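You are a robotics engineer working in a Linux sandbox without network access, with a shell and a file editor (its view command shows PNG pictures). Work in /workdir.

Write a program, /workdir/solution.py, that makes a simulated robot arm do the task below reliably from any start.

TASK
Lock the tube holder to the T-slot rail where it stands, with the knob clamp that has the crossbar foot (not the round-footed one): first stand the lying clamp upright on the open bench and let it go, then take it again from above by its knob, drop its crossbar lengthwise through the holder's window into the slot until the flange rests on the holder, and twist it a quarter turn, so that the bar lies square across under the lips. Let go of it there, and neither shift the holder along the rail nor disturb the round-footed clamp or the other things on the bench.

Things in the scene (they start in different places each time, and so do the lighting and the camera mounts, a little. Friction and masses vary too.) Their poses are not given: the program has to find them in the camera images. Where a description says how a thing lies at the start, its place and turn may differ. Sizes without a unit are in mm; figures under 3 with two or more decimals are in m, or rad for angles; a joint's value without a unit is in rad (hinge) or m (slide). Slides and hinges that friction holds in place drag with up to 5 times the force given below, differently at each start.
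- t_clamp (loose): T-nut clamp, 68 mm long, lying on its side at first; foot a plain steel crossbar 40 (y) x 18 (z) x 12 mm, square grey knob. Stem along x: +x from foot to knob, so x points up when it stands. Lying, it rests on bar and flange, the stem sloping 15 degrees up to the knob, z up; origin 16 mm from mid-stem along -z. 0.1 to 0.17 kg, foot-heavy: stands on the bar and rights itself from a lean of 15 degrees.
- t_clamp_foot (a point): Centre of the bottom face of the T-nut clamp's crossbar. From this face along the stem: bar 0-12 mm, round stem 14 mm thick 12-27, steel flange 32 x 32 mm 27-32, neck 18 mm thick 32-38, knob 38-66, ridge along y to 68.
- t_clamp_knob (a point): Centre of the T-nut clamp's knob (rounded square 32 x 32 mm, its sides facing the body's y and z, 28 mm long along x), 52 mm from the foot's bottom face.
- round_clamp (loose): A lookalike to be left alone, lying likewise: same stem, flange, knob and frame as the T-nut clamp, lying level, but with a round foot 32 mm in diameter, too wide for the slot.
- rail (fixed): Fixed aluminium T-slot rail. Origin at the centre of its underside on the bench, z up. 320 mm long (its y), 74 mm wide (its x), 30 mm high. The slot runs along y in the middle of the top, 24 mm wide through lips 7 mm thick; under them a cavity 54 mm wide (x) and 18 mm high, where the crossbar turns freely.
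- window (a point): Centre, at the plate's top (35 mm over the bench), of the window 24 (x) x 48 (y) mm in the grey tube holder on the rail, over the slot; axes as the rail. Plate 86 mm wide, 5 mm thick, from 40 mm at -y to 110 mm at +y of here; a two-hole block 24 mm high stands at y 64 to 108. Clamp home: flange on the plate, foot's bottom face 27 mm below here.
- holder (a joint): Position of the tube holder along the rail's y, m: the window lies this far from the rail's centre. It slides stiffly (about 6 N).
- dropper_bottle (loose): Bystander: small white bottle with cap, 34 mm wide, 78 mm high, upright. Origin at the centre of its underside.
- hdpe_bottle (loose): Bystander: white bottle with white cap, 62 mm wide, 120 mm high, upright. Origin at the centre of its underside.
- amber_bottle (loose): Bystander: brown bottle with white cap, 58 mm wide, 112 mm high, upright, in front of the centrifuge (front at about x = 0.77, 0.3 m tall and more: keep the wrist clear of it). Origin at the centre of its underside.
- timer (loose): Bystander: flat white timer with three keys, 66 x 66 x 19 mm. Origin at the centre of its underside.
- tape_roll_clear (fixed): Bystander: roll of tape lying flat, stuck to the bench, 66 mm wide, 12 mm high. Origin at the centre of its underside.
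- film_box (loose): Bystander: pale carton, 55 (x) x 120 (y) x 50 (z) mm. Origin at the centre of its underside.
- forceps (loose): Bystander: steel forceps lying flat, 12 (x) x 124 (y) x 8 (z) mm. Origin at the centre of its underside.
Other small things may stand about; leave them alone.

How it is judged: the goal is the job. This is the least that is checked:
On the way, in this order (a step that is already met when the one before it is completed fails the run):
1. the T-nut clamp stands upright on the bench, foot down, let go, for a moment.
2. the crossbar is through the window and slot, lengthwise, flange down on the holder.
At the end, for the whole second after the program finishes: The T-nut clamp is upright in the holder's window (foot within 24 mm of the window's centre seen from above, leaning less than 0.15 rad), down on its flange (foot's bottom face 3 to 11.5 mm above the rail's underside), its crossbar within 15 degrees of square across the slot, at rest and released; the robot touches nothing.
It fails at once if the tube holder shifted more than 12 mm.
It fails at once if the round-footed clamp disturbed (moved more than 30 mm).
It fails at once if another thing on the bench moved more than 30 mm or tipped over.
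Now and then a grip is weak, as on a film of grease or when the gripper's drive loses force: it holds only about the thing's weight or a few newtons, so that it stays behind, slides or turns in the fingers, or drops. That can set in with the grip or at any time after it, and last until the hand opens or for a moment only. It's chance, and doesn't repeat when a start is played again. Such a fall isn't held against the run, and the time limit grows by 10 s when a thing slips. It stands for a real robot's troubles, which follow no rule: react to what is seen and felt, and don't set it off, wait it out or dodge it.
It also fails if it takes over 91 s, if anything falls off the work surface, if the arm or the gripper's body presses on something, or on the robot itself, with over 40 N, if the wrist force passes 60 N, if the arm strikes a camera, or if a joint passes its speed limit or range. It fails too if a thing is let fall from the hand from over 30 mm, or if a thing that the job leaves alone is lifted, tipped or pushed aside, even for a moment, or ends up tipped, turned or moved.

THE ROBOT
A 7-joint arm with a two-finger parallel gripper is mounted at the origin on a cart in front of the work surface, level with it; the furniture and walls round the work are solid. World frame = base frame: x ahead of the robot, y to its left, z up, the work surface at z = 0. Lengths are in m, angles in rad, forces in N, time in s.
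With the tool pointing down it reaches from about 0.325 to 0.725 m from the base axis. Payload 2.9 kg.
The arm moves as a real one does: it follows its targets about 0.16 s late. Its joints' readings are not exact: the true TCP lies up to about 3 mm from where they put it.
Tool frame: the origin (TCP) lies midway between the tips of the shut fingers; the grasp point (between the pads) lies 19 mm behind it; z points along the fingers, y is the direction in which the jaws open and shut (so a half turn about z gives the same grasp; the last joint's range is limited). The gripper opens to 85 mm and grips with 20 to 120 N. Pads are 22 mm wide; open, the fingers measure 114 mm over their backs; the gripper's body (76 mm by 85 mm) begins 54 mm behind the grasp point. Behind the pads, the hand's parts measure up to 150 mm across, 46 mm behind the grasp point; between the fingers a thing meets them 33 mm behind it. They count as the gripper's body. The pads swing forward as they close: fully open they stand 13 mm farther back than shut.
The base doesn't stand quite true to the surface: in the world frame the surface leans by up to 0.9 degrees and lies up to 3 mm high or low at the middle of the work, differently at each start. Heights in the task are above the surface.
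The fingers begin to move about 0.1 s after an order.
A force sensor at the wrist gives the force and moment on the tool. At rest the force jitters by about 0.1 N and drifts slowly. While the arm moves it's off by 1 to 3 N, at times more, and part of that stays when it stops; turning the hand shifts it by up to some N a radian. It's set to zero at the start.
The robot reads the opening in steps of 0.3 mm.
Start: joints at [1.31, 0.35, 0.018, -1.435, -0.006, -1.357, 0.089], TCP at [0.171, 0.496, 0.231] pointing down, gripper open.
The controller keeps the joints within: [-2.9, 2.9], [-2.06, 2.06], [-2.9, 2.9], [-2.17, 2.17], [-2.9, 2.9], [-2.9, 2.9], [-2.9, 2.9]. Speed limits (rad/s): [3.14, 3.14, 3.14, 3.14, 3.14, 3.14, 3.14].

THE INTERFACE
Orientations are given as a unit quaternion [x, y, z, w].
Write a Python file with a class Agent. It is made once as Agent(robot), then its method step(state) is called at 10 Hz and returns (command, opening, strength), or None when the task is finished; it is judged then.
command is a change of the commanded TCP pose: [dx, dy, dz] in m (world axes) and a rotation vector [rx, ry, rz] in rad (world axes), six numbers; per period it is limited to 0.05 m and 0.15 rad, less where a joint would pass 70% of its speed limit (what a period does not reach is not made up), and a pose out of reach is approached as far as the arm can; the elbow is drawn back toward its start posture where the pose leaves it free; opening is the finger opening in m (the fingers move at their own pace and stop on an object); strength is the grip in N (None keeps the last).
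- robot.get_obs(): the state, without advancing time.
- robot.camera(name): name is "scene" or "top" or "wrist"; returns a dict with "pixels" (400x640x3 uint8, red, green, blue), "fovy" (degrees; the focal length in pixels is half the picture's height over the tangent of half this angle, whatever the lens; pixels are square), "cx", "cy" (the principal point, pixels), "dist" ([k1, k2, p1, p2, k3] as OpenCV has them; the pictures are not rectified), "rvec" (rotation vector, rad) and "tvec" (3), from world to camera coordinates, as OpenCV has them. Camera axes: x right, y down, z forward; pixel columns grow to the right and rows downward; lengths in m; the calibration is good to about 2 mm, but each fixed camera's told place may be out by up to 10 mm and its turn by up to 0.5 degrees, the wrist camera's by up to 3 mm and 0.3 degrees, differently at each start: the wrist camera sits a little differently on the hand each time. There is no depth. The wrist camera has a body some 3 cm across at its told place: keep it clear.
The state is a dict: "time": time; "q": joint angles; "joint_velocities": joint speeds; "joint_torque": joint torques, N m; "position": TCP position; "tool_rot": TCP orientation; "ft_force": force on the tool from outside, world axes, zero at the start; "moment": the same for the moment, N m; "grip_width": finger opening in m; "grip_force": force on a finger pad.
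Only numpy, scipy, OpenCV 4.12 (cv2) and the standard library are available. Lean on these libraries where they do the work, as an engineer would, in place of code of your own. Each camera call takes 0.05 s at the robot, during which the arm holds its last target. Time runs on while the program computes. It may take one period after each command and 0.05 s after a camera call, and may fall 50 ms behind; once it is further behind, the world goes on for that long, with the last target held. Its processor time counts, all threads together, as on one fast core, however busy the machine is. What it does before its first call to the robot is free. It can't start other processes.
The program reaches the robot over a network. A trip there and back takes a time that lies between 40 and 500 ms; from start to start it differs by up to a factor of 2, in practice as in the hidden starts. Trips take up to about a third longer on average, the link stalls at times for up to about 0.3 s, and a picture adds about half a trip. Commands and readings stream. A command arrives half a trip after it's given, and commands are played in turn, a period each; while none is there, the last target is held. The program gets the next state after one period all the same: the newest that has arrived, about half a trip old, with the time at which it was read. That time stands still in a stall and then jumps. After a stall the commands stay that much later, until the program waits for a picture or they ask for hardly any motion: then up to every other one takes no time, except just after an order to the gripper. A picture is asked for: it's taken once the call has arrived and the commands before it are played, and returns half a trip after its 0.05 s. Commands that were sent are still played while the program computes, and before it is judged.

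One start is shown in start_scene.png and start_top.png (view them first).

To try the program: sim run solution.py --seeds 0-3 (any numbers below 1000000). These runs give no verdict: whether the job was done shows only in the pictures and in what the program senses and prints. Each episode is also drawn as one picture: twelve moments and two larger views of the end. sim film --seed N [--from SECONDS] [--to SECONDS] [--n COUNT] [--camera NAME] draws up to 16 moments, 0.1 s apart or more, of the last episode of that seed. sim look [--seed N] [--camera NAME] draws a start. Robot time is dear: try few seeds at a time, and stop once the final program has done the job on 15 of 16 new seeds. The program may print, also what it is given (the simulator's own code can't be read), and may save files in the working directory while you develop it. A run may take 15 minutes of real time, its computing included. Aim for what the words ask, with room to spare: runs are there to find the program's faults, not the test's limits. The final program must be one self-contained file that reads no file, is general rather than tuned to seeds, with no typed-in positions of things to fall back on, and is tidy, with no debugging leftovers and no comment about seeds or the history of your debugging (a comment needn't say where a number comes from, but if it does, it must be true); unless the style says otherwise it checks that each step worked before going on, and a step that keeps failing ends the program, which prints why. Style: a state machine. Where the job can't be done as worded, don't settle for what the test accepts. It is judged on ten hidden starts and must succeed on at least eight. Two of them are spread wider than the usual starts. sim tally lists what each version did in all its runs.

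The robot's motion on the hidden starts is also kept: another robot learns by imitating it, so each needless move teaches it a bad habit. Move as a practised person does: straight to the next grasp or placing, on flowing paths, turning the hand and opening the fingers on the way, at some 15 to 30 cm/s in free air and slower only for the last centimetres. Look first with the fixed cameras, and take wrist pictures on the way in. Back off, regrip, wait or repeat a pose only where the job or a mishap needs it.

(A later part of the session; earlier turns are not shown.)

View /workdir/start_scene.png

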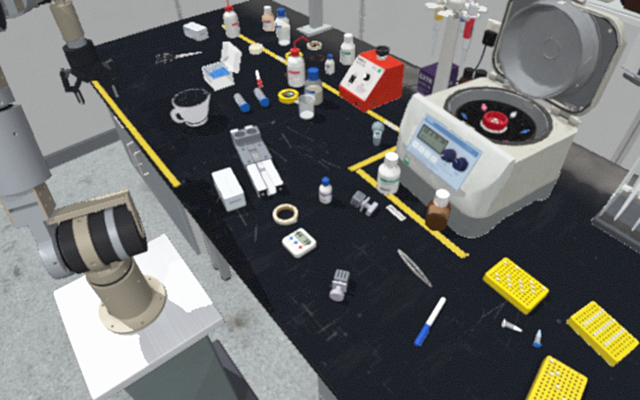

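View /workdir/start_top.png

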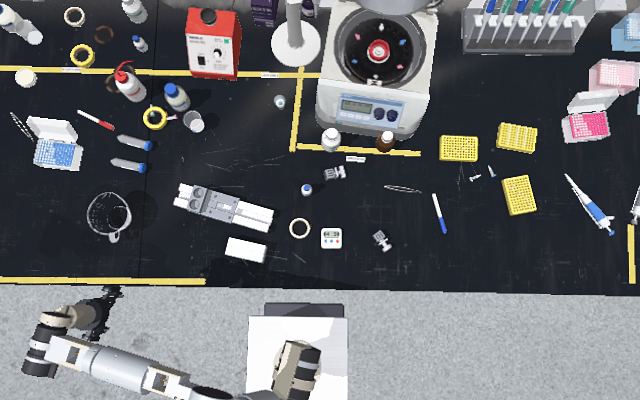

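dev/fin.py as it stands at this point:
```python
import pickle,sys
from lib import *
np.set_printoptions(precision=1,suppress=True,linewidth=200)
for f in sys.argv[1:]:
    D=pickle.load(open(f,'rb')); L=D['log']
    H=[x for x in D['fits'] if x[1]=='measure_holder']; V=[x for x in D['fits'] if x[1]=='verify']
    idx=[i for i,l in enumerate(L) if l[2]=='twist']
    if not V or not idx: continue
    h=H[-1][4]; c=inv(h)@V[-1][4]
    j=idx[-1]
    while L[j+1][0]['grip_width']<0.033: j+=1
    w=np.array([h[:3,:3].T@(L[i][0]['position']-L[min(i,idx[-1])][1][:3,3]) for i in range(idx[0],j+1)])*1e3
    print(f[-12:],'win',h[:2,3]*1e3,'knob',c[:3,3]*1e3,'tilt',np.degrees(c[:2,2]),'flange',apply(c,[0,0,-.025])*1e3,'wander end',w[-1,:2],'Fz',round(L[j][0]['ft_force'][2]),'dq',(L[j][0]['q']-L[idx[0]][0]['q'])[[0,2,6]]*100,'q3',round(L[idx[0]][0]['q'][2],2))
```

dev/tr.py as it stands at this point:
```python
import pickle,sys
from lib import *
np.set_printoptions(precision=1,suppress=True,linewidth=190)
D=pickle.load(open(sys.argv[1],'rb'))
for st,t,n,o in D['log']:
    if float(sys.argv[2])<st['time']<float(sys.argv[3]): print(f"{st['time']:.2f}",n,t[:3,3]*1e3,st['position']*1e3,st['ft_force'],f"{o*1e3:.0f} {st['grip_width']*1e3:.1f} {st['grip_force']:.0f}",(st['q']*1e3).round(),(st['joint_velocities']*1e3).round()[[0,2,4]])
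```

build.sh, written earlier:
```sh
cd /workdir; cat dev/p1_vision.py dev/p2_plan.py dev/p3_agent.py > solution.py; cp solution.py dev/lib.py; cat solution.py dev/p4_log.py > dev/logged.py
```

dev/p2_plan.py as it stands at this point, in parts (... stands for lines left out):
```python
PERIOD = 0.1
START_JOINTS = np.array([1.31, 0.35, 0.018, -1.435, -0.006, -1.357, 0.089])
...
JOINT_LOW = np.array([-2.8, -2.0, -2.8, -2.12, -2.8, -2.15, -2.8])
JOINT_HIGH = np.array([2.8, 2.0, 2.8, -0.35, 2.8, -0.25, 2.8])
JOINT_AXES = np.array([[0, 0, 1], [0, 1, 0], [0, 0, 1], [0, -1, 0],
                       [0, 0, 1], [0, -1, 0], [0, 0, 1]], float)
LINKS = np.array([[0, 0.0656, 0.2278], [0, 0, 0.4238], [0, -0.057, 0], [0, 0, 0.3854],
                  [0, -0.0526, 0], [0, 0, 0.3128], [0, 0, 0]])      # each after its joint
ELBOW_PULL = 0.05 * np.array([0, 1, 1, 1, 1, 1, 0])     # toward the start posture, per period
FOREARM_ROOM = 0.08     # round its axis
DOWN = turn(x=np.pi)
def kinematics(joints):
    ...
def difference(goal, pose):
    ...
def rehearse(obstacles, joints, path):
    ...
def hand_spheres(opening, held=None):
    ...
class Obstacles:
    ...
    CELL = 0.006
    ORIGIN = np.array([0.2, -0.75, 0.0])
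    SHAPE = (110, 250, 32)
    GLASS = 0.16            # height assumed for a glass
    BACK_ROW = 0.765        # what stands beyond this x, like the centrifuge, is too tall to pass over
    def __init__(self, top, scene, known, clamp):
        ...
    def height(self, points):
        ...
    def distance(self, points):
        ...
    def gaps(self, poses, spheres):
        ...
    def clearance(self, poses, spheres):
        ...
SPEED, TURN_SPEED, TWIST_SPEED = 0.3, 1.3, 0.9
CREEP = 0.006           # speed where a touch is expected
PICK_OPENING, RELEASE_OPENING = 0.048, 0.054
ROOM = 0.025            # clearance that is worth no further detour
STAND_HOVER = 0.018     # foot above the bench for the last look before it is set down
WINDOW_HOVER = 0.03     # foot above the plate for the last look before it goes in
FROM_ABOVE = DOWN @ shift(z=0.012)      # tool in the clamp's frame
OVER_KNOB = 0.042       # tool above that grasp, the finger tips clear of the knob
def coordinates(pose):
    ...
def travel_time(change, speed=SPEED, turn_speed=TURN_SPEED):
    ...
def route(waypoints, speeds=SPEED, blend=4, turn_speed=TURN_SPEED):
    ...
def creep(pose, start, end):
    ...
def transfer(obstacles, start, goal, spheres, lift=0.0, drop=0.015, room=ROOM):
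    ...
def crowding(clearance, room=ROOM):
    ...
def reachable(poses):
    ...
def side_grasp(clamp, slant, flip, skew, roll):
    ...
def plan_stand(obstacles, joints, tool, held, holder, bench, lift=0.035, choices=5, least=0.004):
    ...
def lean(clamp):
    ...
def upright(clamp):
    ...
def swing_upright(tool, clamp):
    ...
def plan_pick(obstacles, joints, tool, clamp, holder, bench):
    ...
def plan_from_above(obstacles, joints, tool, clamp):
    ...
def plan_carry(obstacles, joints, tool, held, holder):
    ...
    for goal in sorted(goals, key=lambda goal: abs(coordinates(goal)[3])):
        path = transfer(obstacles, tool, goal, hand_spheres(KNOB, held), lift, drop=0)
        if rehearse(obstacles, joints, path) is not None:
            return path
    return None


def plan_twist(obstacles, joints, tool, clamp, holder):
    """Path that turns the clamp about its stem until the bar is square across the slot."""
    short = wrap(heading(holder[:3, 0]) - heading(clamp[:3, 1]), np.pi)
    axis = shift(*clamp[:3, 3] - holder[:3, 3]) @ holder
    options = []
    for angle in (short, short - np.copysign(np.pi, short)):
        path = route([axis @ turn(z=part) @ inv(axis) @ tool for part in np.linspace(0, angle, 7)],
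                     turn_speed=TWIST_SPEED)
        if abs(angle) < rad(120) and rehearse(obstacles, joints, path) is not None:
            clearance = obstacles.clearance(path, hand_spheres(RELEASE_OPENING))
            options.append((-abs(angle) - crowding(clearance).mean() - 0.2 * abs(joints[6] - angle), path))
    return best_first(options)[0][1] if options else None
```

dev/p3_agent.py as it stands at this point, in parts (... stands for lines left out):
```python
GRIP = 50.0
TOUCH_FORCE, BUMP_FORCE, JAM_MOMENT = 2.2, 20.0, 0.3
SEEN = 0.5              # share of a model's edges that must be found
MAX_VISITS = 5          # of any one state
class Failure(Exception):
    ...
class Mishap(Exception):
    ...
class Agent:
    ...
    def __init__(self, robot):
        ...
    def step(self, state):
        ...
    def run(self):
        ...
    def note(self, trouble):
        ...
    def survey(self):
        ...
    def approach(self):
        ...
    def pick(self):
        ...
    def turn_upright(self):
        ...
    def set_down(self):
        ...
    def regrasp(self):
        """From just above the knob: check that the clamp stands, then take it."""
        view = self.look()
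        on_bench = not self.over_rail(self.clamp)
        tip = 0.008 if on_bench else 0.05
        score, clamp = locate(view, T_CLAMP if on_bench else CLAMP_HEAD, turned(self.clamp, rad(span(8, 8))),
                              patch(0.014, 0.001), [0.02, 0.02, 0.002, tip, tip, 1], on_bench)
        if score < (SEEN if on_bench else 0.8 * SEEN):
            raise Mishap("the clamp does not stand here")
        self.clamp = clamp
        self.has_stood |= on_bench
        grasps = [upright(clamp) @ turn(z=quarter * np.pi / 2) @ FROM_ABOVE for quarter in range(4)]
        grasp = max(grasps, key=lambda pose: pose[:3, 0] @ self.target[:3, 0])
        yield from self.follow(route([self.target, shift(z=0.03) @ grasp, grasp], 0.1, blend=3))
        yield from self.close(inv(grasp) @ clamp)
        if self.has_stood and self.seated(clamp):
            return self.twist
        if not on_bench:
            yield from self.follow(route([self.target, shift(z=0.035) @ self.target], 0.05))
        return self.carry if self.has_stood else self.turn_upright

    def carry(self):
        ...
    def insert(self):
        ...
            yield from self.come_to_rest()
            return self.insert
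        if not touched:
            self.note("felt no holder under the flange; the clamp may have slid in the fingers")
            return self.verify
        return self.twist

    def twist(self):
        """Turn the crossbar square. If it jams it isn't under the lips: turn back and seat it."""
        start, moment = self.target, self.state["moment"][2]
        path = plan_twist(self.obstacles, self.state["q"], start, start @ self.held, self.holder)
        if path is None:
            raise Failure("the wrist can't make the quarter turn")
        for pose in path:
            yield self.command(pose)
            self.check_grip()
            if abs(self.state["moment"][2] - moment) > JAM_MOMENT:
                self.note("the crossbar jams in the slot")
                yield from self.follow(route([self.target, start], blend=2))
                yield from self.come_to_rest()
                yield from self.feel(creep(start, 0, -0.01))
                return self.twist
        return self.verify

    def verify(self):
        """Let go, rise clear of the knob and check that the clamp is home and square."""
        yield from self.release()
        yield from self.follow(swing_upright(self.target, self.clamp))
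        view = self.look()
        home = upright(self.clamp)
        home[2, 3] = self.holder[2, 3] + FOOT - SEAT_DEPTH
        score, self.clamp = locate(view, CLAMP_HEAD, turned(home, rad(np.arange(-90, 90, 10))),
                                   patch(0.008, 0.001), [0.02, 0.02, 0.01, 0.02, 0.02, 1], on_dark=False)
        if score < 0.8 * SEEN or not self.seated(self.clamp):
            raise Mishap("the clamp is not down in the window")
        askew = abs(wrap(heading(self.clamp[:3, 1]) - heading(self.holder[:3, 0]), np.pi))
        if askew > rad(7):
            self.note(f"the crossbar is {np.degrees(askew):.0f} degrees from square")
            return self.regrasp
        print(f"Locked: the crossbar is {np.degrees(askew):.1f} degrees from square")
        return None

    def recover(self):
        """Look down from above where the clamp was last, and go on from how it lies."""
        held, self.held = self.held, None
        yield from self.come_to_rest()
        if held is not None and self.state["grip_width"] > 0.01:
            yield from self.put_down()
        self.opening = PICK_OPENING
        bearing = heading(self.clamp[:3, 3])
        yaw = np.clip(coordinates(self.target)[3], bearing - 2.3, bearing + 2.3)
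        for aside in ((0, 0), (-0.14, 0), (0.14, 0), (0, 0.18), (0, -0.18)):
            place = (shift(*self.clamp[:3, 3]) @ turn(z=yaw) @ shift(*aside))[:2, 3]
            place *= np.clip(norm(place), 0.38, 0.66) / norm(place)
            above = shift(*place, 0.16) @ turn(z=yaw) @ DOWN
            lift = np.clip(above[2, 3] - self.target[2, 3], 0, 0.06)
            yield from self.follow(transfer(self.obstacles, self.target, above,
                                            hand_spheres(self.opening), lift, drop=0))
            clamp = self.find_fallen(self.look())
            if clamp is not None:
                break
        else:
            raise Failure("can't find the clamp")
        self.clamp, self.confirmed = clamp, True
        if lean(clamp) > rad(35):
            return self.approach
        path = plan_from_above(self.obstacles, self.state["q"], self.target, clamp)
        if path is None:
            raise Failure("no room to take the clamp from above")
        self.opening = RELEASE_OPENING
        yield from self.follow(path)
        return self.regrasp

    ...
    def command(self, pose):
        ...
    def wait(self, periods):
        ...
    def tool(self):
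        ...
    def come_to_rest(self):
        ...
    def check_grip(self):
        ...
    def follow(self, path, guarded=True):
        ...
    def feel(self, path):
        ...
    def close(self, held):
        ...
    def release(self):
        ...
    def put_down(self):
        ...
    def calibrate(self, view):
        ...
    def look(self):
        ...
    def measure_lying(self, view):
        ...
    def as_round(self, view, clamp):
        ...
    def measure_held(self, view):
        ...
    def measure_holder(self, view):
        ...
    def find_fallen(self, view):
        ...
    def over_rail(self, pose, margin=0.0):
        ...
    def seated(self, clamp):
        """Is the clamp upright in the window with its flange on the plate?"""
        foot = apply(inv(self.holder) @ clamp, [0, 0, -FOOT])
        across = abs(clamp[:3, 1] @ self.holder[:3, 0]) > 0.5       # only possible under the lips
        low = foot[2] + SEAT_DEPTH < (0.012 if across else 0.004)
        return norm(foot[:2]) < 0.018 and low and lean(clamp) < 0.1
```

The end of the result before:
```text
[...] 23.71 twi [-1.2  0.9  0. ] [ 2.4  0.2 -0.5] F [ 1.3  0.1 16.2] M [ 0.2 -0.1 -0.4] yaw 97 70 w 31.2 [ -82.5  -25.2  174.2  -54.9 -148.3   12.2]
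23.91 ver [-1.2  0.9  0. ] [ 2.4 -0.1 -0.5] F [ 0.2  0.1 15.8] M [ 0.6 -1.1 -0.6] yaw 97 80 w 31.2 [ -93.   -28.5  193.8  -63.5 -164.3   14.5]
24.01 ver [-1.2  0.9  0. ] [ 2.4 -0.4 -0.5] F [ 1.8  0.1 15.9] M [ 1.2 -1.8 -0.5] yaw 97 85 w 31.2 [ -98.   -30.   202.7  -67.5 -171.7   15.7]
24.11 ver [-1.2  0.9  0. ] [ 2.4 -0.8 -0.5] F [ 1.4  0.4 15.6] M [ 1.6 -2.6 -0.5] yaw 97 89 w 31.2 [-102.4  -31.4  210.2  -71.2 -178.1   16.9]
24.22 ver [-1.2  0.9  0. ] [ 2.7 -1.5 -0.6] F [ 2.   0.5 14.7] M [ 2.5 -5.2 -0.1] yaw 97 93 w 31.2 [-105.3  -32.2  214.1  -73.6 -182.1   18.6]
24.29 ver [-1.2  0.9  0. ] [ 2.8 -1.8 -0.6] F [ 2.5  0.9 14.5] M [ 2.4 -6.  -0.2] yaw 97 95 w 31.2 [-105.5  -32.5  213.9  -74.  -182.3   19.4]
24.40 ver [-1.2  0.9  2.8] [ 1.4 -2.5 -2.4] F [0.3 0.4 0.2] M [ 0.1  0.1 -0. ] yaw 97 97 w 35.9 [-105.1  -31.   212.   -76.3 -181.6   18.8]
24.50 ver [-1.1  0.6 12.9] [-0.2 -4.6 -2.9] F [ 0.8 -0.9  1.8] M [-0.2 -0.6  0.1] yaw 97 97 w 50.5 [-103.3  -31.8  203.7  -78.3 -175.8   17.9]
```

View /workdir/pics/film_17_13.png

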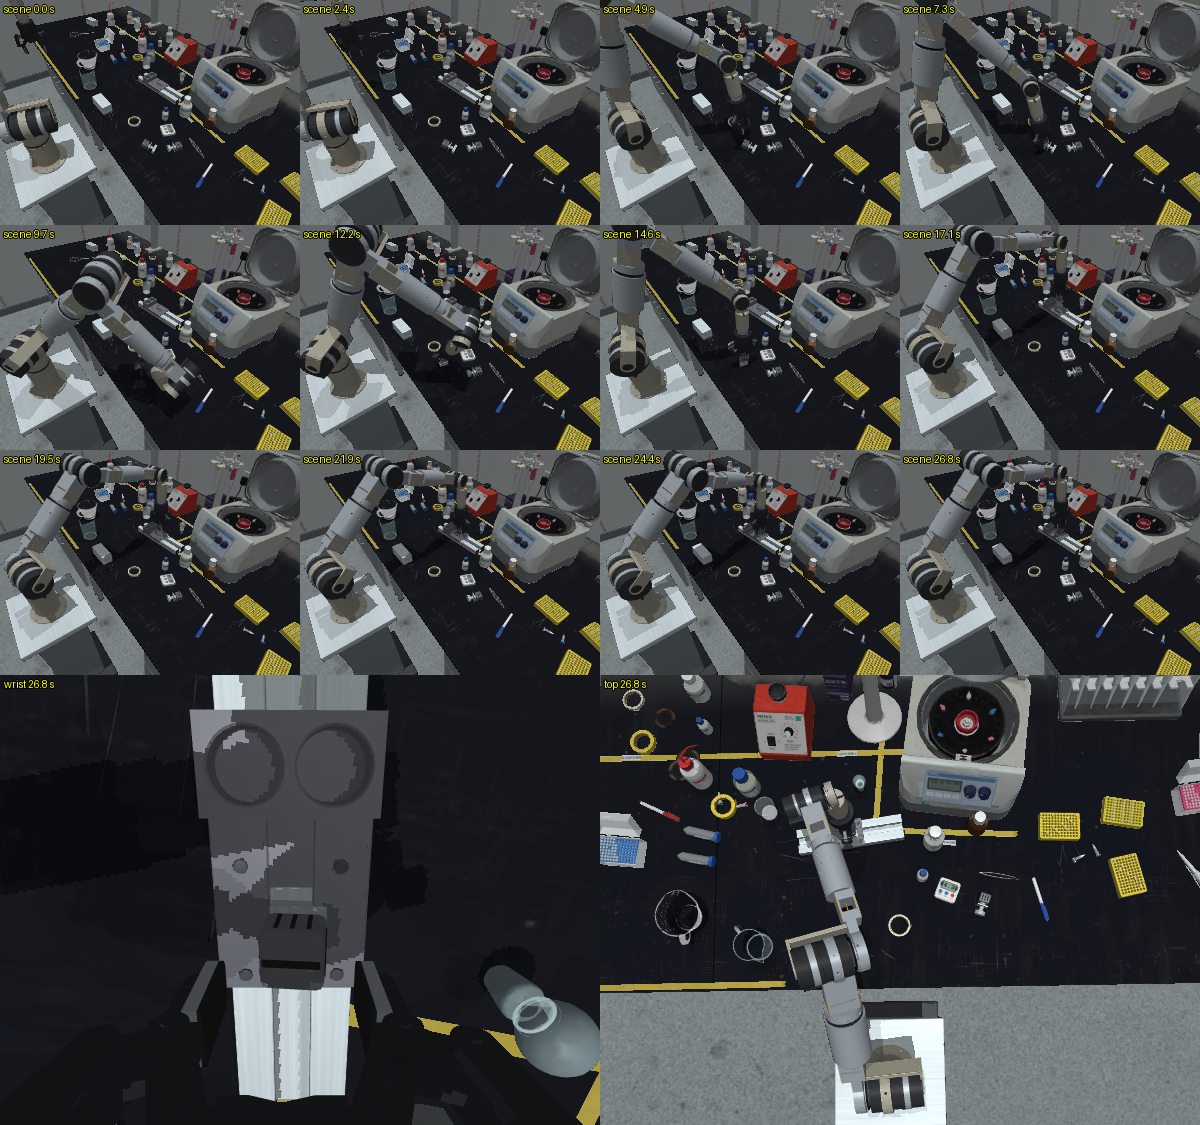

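```bash
cd /workdir && mv data/r*.pkl data/old/ && cat > dev/p6_twist.py <<'E'

_Logged = Agent
class Agent(_Logged):
    def twist(s):
        home = s.target.copy(); R = s.holder[:3,:3]
        for sign, lift0, liftmax, gain, blend in TRIALS:
            if s.state["time"] > 76: break
            start = s.target; clamp = start @ s.held
            axis = shift(*clamp[:3, 3] - s.holder[:3, 3]) @ s.holder
            way = [axis @ turn(z=part) @ inv(axis) @ start for part in np.linspace(0, sign*np.pi/2, 7)]
            path = route(way, blend=blend, turn_speed=0.9)
            c = np.array([0, 0, lift0]); rec = []
            for i, pose in enumerate([*path, *[path[-1]]*5]):
                e = s.state["position"] - pose[:3, 3]
                if i < len(path):
                    c[:2] = np.clip(c[:2] - gain * e[:2], -0.004, 0.004)
                    if norm(difference(pose, start)[3:]) > rad(20) and s.state["ft_force"][2] > 2: c[2] = min(c[2] + 0.0004, liftmax)
                yield s.command(shift(*c) @ pose)
                rec.append([*(R.T @ e) * 1e3, s.state["ft_force"][2]])
            rec = np.array(rec)
            print("TRIAL", sign, lift0, liftmax, gain, blend, "end", rec[-1], "c", c * 1e3)
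            for k in range(4): print("      ", "xyzF"[k], rec[::2, k])
            yield from s.follow(route([s.target] + [shift(z=.001) @ w for w in way[::-1]], blend=3)); yield from s.wait(2)
            yield from s.follow(route([s.target, shift(z=0.014) @ home], 0.06, blend=2)); yield from s.wait(3)
            yield from s.feel(np.r_[route([s.target, shift(z=0.003) @ home], 0.04, blend=2), creep(home, 0.003, -0.006)])
        return None
E
(cat dev/logged.py; echo 'TRIALS=[(1,.002,.0045,.15,7),(1,.002,.002,0,4),(1,.002,.0045,0,7),(1,.002,.002,.15,7),(-1,.002,.002,0,4),(-1,.002,.0045,.15,7),(1,.002,.0045,.15,7)]'; cat dev/p6_twist.py) > dev/twisty.py; sim run dev/twisty.py --seeds 23,13 | grep -A200 -e twist -e peaks | grep -v -e felt -e measure
```

```text
  peaks (forces smoothed over 0.04 s; joint_speed as a share of its limit): {'wrist_N': 42.6, 'joint_speed': 2.89}
  printed:
    0.0 approach [50.  0.  0.  0.]
        as_round ROUND_CLAMP 0.47 [ 362.6 -290.3   22.9] lean 89.9 bar 52.4
    5.8 pick 
    7.7 turn_upright 
        held change [-1.6  0.   2.5] [ 0.3 -0.4  0.3] at [-1.6  0.  -8.6]
    9.8 set_down 
        regrasp T_CLAMP 0.83 [ 526.9 -292.9   53.2] lean 0.1 bar 5.0
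    13.1 regrasp 
    14.8 carry 
    18.4 insert 
        held change [0.4 0.1 0.1] [-0.3 -0.2  0.2] at [  0.4   0.1 -11.9]
    23.0 twist 
    TRIAL 1 0.002 0.0045 0.15 7 end [-2.6  0.6  0.2 -1.8] c [-0.8  4.   4.5]
           x [ 0.3  0.3  0.3  0.2  0.   0.1 -0.3 -0.4  0.5  1.3  1.9  1.7  0.4 -0.1 -2.6]
           y [ 0.  -0.   0.   0.2  0.5  0.9  0.7 -0.3 -3.  -4.3 -4.5 -3.5 -1.6 -1.4  0.6]
           z [-0.  -0.1 -0.1 -0.1 -0.1 -0.1 -0.1 -0.1  0.  -0.   0.   0.   0.1  0.1  0.2]
           F [ 9.5 10.5 10.5 12.2 11.5 10.4  8.5  6.5  6.   6.   6.   2.8  1.1  1.2 -1.8]
seed 13: ran (71.81 s, 0.75 s of it while the program computed)
  peaks (forces smoothed over 0.04 s; joint_speed as a share of its limit): {'wrist_N': 19.16, 'joint_speed': 0.46}
  printed:
    0.0 approach [65.  0.  0.  0.]
        as_round ROUND_CLAMP 0.49 [ 382.2 -199.2   18.2] lean 90.0 bar -150.2
    4.9 pick 
    6.8 turn_upright 
        held change [-2.  -0.1  2.4] [ 0.3 -0.1  0.8] at [-2.  -0.1 -9. ]
    8.7 set_down 
        regrasp T_CLAMP 0.82 [ 400.5 -154.4   50.2] lean 0.4 bar 164.3
    12.3 regrasp 
    14.3 carry 
    16.8 insert 
        held change [-1.1  0.   1.5] [-0.2  0.1  0.1] at [ -1.1   0.  -10.5]
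    21.5 twist 
    TRIAL 1 0.002 0.0045 0.15 7 end [-1.7 -0.3 -0.3  8.1] c [-1.6 -1.3  4.5]
           x [ 0.3  0.3  0.8  0.8  1.4  1.8  1.8  1.4  0.7 -0.5 -1.2 -1.6 -1.8 -1.7 -1.7]
           y [-0.1 -0.1 -0.4 -0.5 -0.5 -0.7 -0.6  0.6  1.4  1.7  1.7  0.9  0.3 -0.  -0.3]
           z [-0.1 -0.1 -0.2 -0.2 -0.2 -0.2 -0.3 -0.2 -0.3 -0.3 -0.3 -0.3 -0.3 -0.3 -0.3]
           F [ 4.   8.8  8.7  9.2 12.7 12.5 11.2  8.9  7.8  5.8  6.6  6.4  6.5  6.1  8.1]
    TRIAL 1 0.002 0.002 0 4 end [ 1.9 -1.2 -0.4 11. ] c [0. 0. 2.]
           x [0.3 0.4 0.8 1.3 2.  2.2 2.  2.  2.  2.1 2.  2.  1.9]
           y [-0.1 -0.2 -0.5 -0.7 -0.9 -0.9 -0.6 -0.4 -0.3 -0.3 -0.5 -0.7 -1.2]
           z [-0.1 -0.3 -0.3 -0.3 -0.3 -0.3 -0.3 -0.4 -0.4 -0.4 -0.4 -0.4 -0.4]
           F [ 9.7 15.3 16.2 12.1 11.4 11.5 12.1 12.2 12.  11.3 11.  10.8 10.7]
    TRIAL 1 0.002 0.0045 0 7 end [ 1.2 -1.6 -0.2  6.3] c [0.  0.  4.5]
           x [0.8 0.9 1.4 1.6 2.1 2.5 2.6 2.2 1.9 1.5 1.4 1.3 1.2 1.1 1.2]
           y [ 0.3  0.2 -0.  -0.3 -0.6 -1.  -1.  -0.5  0.2  0.2 -0.1 -0.5 -0.9 -1.4 -1.6]
           z [-0.1 -0.2 -0.3 -0.3 -0.2 -0.2 -0.2 -0.2 -0.2 -0.2 -0.3 -0.2 -0.2 -0.2 -0.2]
           F [11.9 17.4 17.5 13.9 11.4 12.3 10.4  8.2  6.7  5.8  5.6  5.7  5.2  5.1  6.3]
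    TRIAL 1 0.002 0.002 0.15 7 end [-1.1  1.  -0.3 12.3] c [-2.8 -2.5  2. ]
           x [ 0.6  0.7  1.1  1.2  1.7  1.7  1.6  1.5  0.9  0.4 -0.1 -0.7 -1.1 -1.2 -1.1]
           y [-0.2 -0.2 -0.4 -0.6 -0.8 -0.8 -0.3  1.1  1.9  2.2  2.4  2.4  1.7  1.2  1. ]
           z [-0.1 -0.2 -0.3 -0.3 -0.2 -0.2 -0.2 -0.2 -0.2 -0.2 -0.3 -0.3 -0.3 -0.3 -0.3]
           F [ 8.7 15.7 16.6 13.8 11.8 11.6 11.8 11.7 11.2 12.  11.3 11.9 11.7 11.2 12.3]
    TRIAL -1 0.002 0.002 0 4 end [-1.2 -8.5  0.1  3.9] c [0. 0. 2.]
           x [ 0.6  0.8  1.2  1.5  0.8 -0.8 -0.7 -0.6 -0.5 -0.6 -0.7 -0.9 -1.2]
           y [-0.  -0.   0.1  0.2 -0.9 -2.7 -3.3 -3.8 -4.2 -5.1 -6.3 -7.6 -8.4]
           z [-0.2 -0.3 -0.4 -0.4 -0.3 -0.  -0.1 -0.   0.   0.1  0.1  0.1  0.1]
           F [ 8.9 15.2 15.8 12.5  1.3  2.1  1.7  1.7  1.5  1.5  2.3  2.3  2.4]
    TRIAL -1 0.002 0.0045 0.15 7 end [ 0.   1.1  0.4 -1.3] c [2.  0.9 3.2]
           x [ 0.5  0.6  0.5  0.5  0.1 -1.2 -1.7 -1.8 -1.7 -1.3 -0.8 -0.4 -0.1  0.1  0. ]
           y [-0.1 -0.1  0.1  0.2  0.  -0.7 -1.3 -1.3 -1.  -0.3  1.   1.1  1.1  1.   1.1]
           z [-0.  -0.1 -0.2 -0.1  0.1  0.   0.1  0.1  0.2  0.2  0.2  0.3  0.3  0.3  0.4]
           F [ 8.8 13.  11.9  5.8  2.3  2.   1.3  1.  -1.  -0.4 -0.3 -0.3  0.5  0.  -1.3]
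    TRIAL 1 0.002 0.0045 0.15 7 end [-1.7 -1.  -0.3  9. ] c [-1.  -4.   4.5]
           x [ 0.5  0.5  0.5  0.5  0.8  1.2  1.4  1.6  1.7 -0.3 -0.9 -1.4 -1.8 -1.8 -1.7]
           y [-0.1 -0.1 -0.3 -0.4  0.1  1.2  1.7  2.8  2.7  2.6  2.3  1.5  0.4 -0.6 -1. ]
           z [-0.1 -0.2 -0.2 -0.1 -0.1 -0.2 -0.2 -0.2 -0.2 -0.2 -0.3 -0.3 -0.2 -0.3 -0.3]
           F [ 9.  13.7 10.4  8.8  9.5 12.6 11.4 10.5  6.8  6.6  7.2  7.1  6.8  6.7  9. ]
    70.0 end 
    /workdir/data/r1945624.pkl
seed 13 drawn, picture: /workdir/pics/film_20_13.png
seed 23 drawn, picture: /workdir/pics/film_20_23.png
2 run
```

View /workdir/pics/film_20_23.png

```bash
cd /workdir && sim film --seed 23 --from 26 --n 16 --camera wrist
```

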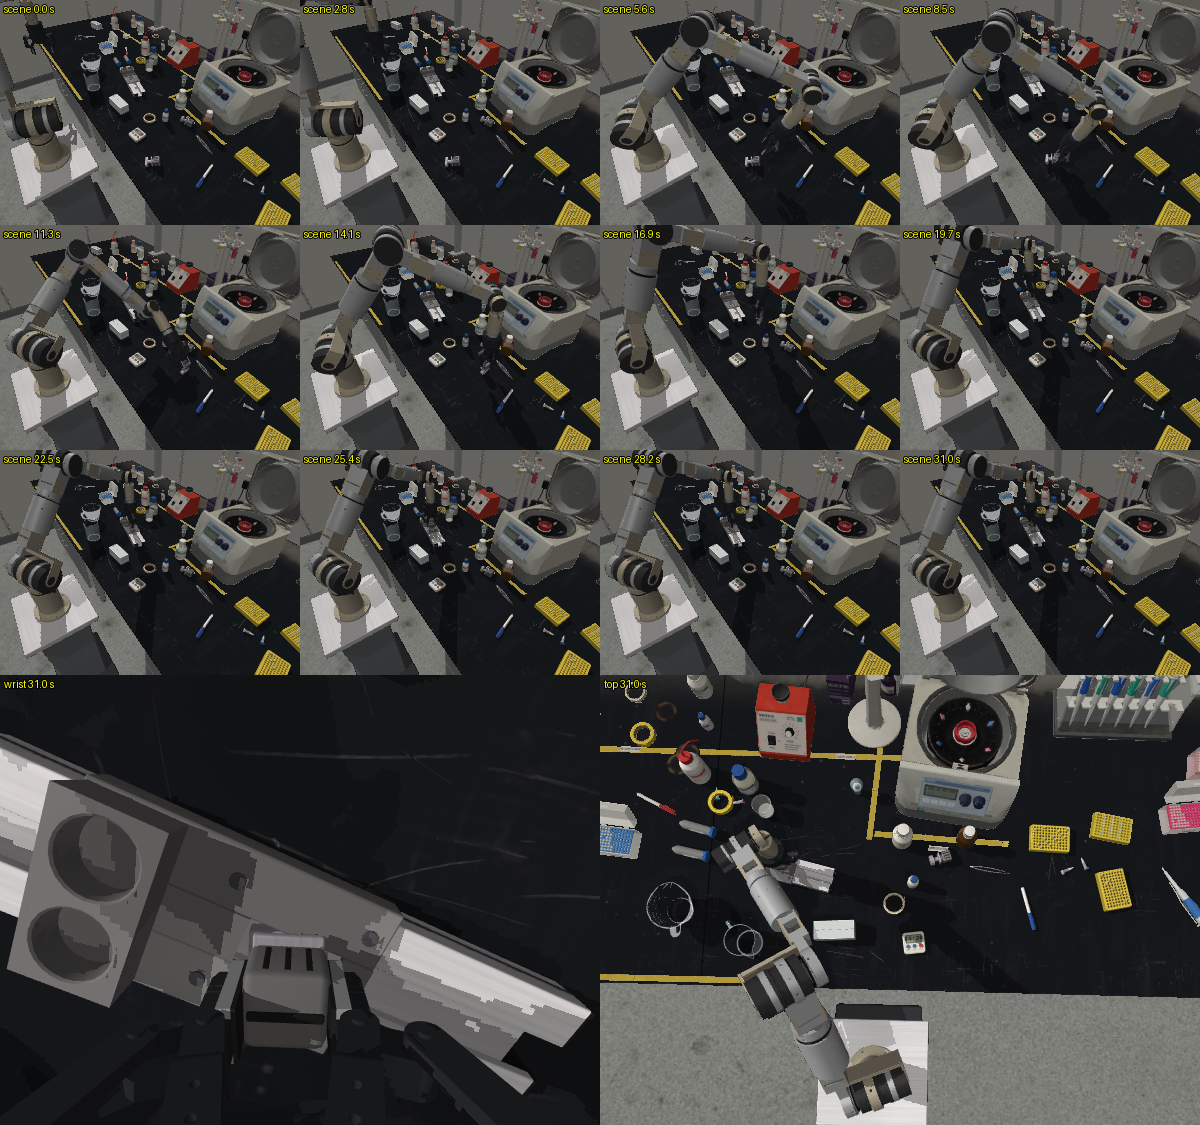

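```text
picture: /workdir/pics/part_12_23.png
```

View /workdir/pics/part_12_23.png

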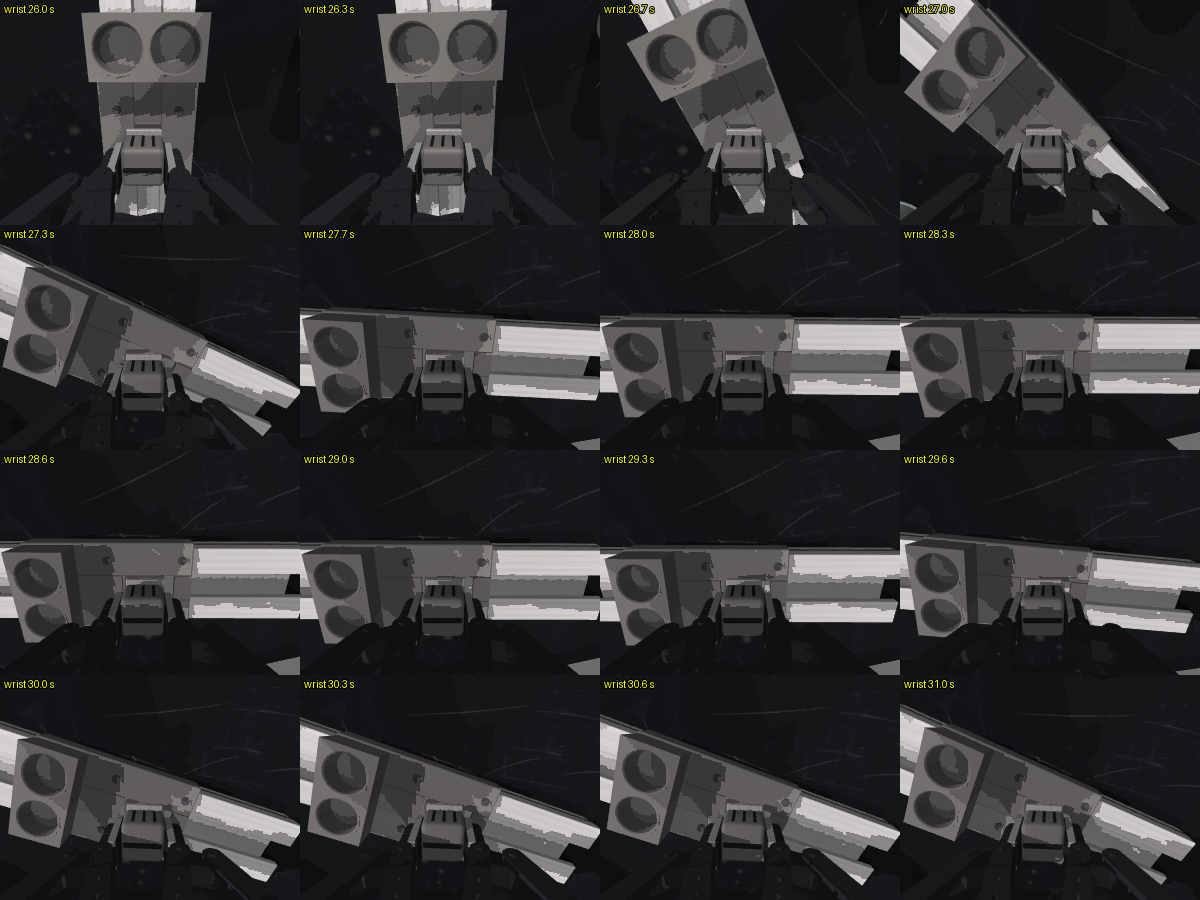

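```bash
cd /workdir && rm data/r*.pkl; cat > dev/patch.py <<'E'
def patch(fn, pairs):
    s=open(fn).read()
    for a,b in pairs:
        assert s.count(a)==1,(a,s.count(a)); s=s.replace(a,b)
    open(fn,'w').write(s)
def between(fn,a,b,new):
    s=open(fn).read(); i=s.index(a); j=s.index(b,i) if b else len(s)
    open(fn,'w').write(s[:i]+new+s[j:])
E
python3 - <<'E'
import sys; sys.path.insert(0,'dev')
from patch import *
between('dev/p2_plan.py','def plan_twist(',None,'''def plan_twist(obstacles, joints, tool, clamp, holder):
    """Path that turns the clamp about its stem until the bar is square across the slot's middle."""
    short = wrap(heading(holder[:3, 0]) - heading(clamp[:3, 1]), np.pi)
    axis = shift(*clamp[:3, 3] - holder[:3, 3]) @ holder
    aside = (inv(holder) @ clamp)[0, 3]
    options = []
    for angle in (short, short - np.copysign(np.pi, short)):
        path = route([axis @ shift(x=-part * aside) @ turn(z=part * angle) @ inv(axis) @ tool
                      for part in np.linspace(0, 1, 7)], blend=6, turn_speed=TWIST_SPEED)
        if abs(angle) < rad(120) and rehearse(obstacles, joints, path) is not None:
            clearance = obstacles.clearance(path, hand_spheres(RELEASE_OPENING))
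            options.append((-abs(angle) - crowding(clearance).mean() - 0.2 * abs(joints[6] - angle), path))
    return best_first(options)[0][1] if options else None
''')
between('dev/p3_agent.py','    def twist(','    def recover(','''    def twist(self):
        """Turn the crossbar square, easing the load off the flange and keeping it from wandering."""
        start, moment, trim = self.target, self.state["moment"][2], np.zeros(3)
        path = plan_twist(self.obstacles, self.state["q"], start, start @ self.held, self.holder)
        if path is None:
            raise Failure("the wrist can't make the quarter turn")
        for period, pose in enumerate([*path, *[path[-1]] * 25]):
            stray = self.state["position"] - pose[:3, 3]
            if period >= len(path) and abs(stray @ self.holder[:3, 0]) < 0.0025:
                break
            # The rise is slow: the bar has only 3 mm of play to pass under the lips.
            rise = 0.0004 if self.state["ft_force"][2] > TOUCH_FORCE else 0
            trim = np.clip(trim + [*-0.1 * stray[:2], rise], -0.0045, 0.0045)
            yield self.command(shift(*trim) @ pose)
            self.check_grip()
            if abs(self.state["moment"][2] - moment) > JAM_MOMENT:
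                self.note("the crossbar jams in the slot")
                yield from self.follow(route([self.target, start], blend=2))
                yield from self.come_to_rest()
                yield from self.feel(creep(start, 0, -0.01))
                return self.twist
        return self.verify

    def verify(self):
        """Let go, rise clear of the knob and check that the clamp is home, flat and square."""
        yield from self.release()
        yield from self.follow(swing_upright(self.target, self.clamp))
        view = self.look()
        home = upright(self.clamp)
        home[2, 3] = self.holder[2, 3] + FOOT - SEAT_DEPTH
        score, self.clamp = locate(view, CLAMP_HEAD, turned(home, rad(np.arange(-90, 90, 10))),
                                   patch(0.012, 0.001), [0.02, 0.02, 0.01, 0.02, 0.02, 1], on_dark=False)
        if score < 0.8 * SEEN or not self.seated(self.clamp):
            raise Mishap("the clamp is not down in the window")
        askew = abs(wrap(heading(self.clamp[:3, 1]) - heading(self.holder[:3, 0]), np.pi))
        if askew > rad(7):
            self.note(f"the crossbar is {np.degrees(askew):.0f} degrees from square")
            return self.regrasp
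        if abs(self.clamp[:3, 2] @ self.holder[:3, 0]) > rad(3):
            self.note("an edge of the flange has sunk into the window")
            return self.regrasp
        print(f"Locked: the crossbar is {np.degrees(askew):.1f} degrees from square")
        return None

''')
patch('dev/p3_agent.py',[
("yield from self.close(inv(grasp) @ clamp)","yield from self.close(inv(grasp) @ upright(clamp))"),
("return norm(foot[:2]) < 0.018 and low and lean(clamp) < 0.1","return norm(foot[:2]) < 0.02 and low and lean(clamp) < rad(12)"),
])
E
sh dev/build.sh
(cat dev/logged.py; cat <<'E'

_Logged = Agent
class Agent(_Logged):
    _once = True
    def twist(s):
        if s._once:
            s._once = False; print("  FAULT aside"); h = s.holder
            s.holder = h @ shift(x=0.006)
            r = yield from super().twist()
            s.holder = h
            return r
        return (yield from super().twist())
E
) > dev/faulty.py
sim run dev/logged.py --seeds 23 | grep -A30 -e twist -e peaks| tail -n 9; sim run dev/faulty.py --seeds 7; python3 dev/fin.py data/r*.pkl
```

```text
        felt True foot [594.9 295.1   5. ] bench 2.2 seat 6.2
    23.0 twist 
    25.3 verify 
        verify CLAMP_HEAD 0.85 [594.2 295.8  59.4] lean 1.4 bar 164.7
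    Locked: the crossbar is 1.0 degrees from square
    26.2 end 
    /workdir/data/r1955387.pkl
seed 23 drawn, picture: /workdir/pics/film_21_23.png
1 run
seed 7: ran (43.81 s, 0.96 s of it while the program computed)
  peaks (forces smoothed over 0.04 s; joint_speed as a share of its limit): {'wrist_N': 14.45, 'joint_speed': 0.63}
  printed:
    0.0 approach [55.  0.  0.  0.]
        measure_lying T_CLAMP 0.84 [ 462.9 -191.3   17.8] lean 75.3 bar 89.4
        as_round ROUND_CLAMP 0.53 [ 460.1 -191.2   19. ] lean 90.0 bar 88.3
    5.0 pick 
    6.8 turn_upright 
        measure_held T_CLAMP 0.79 [ 514.1 -278.9   66.8] lean 1.8 bar 163.2
        held change [-0.9 -0.2 -0.7] [ 0.1  0.5 -0.1] at [ -0.9  -0.2 -11.7]
    9.1 set_down 
        felt True foot [ 522.4 -272.3   -3.8] bench -4.4 seat 3.7
        regrasp T_CLAMP 0.78 [ 522.  -272.7   48.4] lean 0.6 bar 164.8
    12.8 regrasp 
    14.8 carry 
    15.6 s: the clamp slipped out of the fingers
    15.6 recover 
        regrasp T_CLAMP 0.81 [ 519.3 -271.4   47.5] lean 0.9 bar 164.9
    18.2 regrasp 
    20.0 carry 
    22.6 insert 
        measure_held T_CLAMP 0.69 [634.4  59.5 116.4] lean 0.8 bar 81.0
        held change [-0.1 -0.   0.6] [-0.1  0.7 -0.1] at [ -0.1  -0.  -11.4]
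        measure_holder HOLDER 0.57 [635.   59.5  36.9] lean 0.2 bar 80.2
        felt True foot [635.   59.6   8.6] bench -3.8 seat 9.9
      FAULT aside
    27.2 twist 
    29.4 verify 
        verify CLAMP_HEAD 0.79 [635.7  53.8  61.3] lean 3.9 bar 170.1
    30.8 s: an edge of the flange has sunk into the window
        regrasp CLAMP_HEAD 0.82 [635.7  53.6  60.8] lean 5.1 bar 170.1
    30.3 regrasp 
    32.5 twist 
    33.1 verify 
        verify CLAMP_HEAD 0.77 [636.2  53.9  62.1] lean 5.0 bar 170.7
    34.6 s: an edge of the flange has sunk into the window
        regrasp CLAMP_HEAD 0.80 [636.1  53.8  61.7] lean 5.9 bar 170.4
    34.1 regrasp 
    36.4 twist 
    37.0 verify 
        verify CLAMP_HEAD 0.74 [635.7  53.3  60.6] lean 3.6 bar 169.3
    38.4 s: an edge of the flange has sunk into the window
        regrasp CLAMP_HEAD 0.80 [636.1  53.6  61.3] lean 5.9 bar 170.5
    38.0 regrasp 
    40.2 twist 
    40.8 verify 
        verify CLAMP_HEAD 0.73 [635.8  53.4  60.7] lean 3.5 bar 169.4
    42.3 s: an edge of the flange has sunk into the window
    Giving up in regrasp: tried 5 times, last trouble: an edge of the flange has sunk into the window
    41.8 end 
    /workdir/data/r1963374.pkl
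seed 7 drawn, picture: /workdir/pics/film_22_7.png
1 run
r1955387.pkl win [595.  295.3] knob [-0.9  0.1 26.2] tilt [-0.1  1. ] flange [-0.8 -0.4  1.2] wander end [ 1.9 -4.9] Fz 3 dq [ -11.9   19.8 -145.1] q3 0.13
r1963374.pkl win [635.   59.5] knob [ 1.8 -5.8 23.8] tilt [-3.5  1. ] flange [ 3.3 -6.3 -1.1] wander end [ 3.4 -0.4] Fz 13 dq [  -2.6    3.5 -155.9] q3 0.05
```

```bash
cd /workdir && python3 dev/tr.py data/r1963374.pkl 31.5 34 | cut -c1-110
```

```text
31.54 regrasp [635.7  53.6  58.5] [641.8  59.7  95.3] [-0.3  0.1 -0.5] 54 54.1 0 [   24.   693.   234. -1261. 
31.66 regrasp [635.7  53.6  51.2] [642.   58.   92.1] [-0.3  0.2  0.2] 54 54.1 0 [   26.   693.   226. -1270. 
31.73 regrasp [635.7  53.6  48.8] [640.4  56.4  87.8] [-0.1  0.1  0. ] 54 54.1 0 [   27.   692.   220. -1282. 
31.82 regrasp [635.7  53.6  48.8] [639.1  54.8  82.3] [-0.2  0.2  0.7] 54 54.1 0 [   28.   694.   212. -1295. 
31.94 regrasp [635.7  53.6  48.8] [637.4  54.   70.5] [-0.3  0.1 -0.3] 0 54.1 0 [   32.   705.   204. -1309.  
32.06 regrasp [635.7  53.6  48.8] [636.7  53.7  60.6] [-0.2 -0.1  0.1] 0 54.1 0 [   35.   716.   197. -1317.  
32.15 regrasp [635.7  53.6  48.8] [636.2  53.7  54.7] [-0.2  0.1 -0.8] 0 54.1 0 [   38.   723.   192. -1321.  
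32.25 regrasp [635.7  53.6  48.8] [636.   53.7  51.4] [-0.1  0.2 -0.3] 0 54.1 0 [   41.   727.   187. -1323.  
32.36 regrasp [635.7  53.6  48.8] [635.9  53.6  50.1] [-0.4  0.1 -0.1] 0 46.9 0 [   44.   729.   182. -1323.  
32.43 regrasp [635.7  53.6  48.8] [635.6  53.6  49.5] [-0.3  0.2 -0.1] 0 35.6 0 [   46.   730.   179. -1323.  
32.55 twist [635.5  53.7  49.2] [635.9  53.5  49.8] [0.6 0.6 6.8] 0 31.8 50 [   49.   730.   174. -1322.  -131
32.65 twist [635.2  53.7  49.6] [635.9  53.5  49.8] [1.6 0.5 5.7] 0 31.8 50 [   51.   730.   170. -1322.  -128
32.75 twist [634.7  53.8  50. ] [635.8  53.5  49.8] [2.6 0.5 7.4] 0 31.8 51 [   54.   730.   166. -1322.  -126
32.83 twist [634.2  53.9  50.4] [635.8  53.5  49.8] [2.5 0.6 7.3] 0 31.8 51 [   55.   730.   164. -1321.  -124
32.91 twist [633.7  54.   50.8] [635.8  53.5  49.8] [2.7 0.4 6.7] 0 31.8 51 [   57.   731.   161. -1321.  -122
33.05 twist [633.5  54.1  51.2] [635.8  53.5  49.8] [4.6 0.4 3.7] 0 31.8 50 [   60.   731.   156. -1320.  -118
33.13 verify [633.5  54.1  51.2] [635.8  53.5  49.9] [6.2 0.2 1.6] 54 31.8 50 [   62.   731.   153. -1320.  -1
33.25 verify [633.5  54.1  51.2] [635.7  53.5  49.9] [7.1 0.1 1.3] 54 31.8 50 [   64.   731.   150. -1320.  -1
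33.31 verify [633.5  54.1  51.2] [635.7  53.5  49.9] [ 7.7 -0.   0.9] 54 31.8 50 [   65.   731.   148. -1320. 
33.44 verify [633.5  54.1  51.2] [635.6  53.5  49.9] [ 9.1  0.2 -0.1] 54 31.8 50 [   68.   731.   144. -1319. 
33.44 verify [633.5  54.1  51.2] [635.6  53.5  49.9] [ 9.1  0.2 -0.1] 54 31.8 50 [   68.   731.   144. -1319. 
33.65 verify [633.5  54.1  54.1] [632.7  54.1  49.6] [-0.4  0.1  0.5] 54 52.6 0 [   72.   731.   138. -1320.  
33.75 verify [633.5  54.1  64.6] [632.9  54.2  49.6] [ 0.  -0.   0.5] 54 54.1 0 [   73.   731.   137. -1320.  
33.83 verify [633.5  54.1  79.8] [632.4  54.1  49.4] [-0.5 -0.3  0.2] 54 54.1 0 [   74.   731.   135. -1320.  
33.94 verify [633.5  54.1  90.3] [632.   54.   49.4] [-0.2 -0.1 -0.1] 54 54.1 0 [   75.   731.   133. -1320.
```

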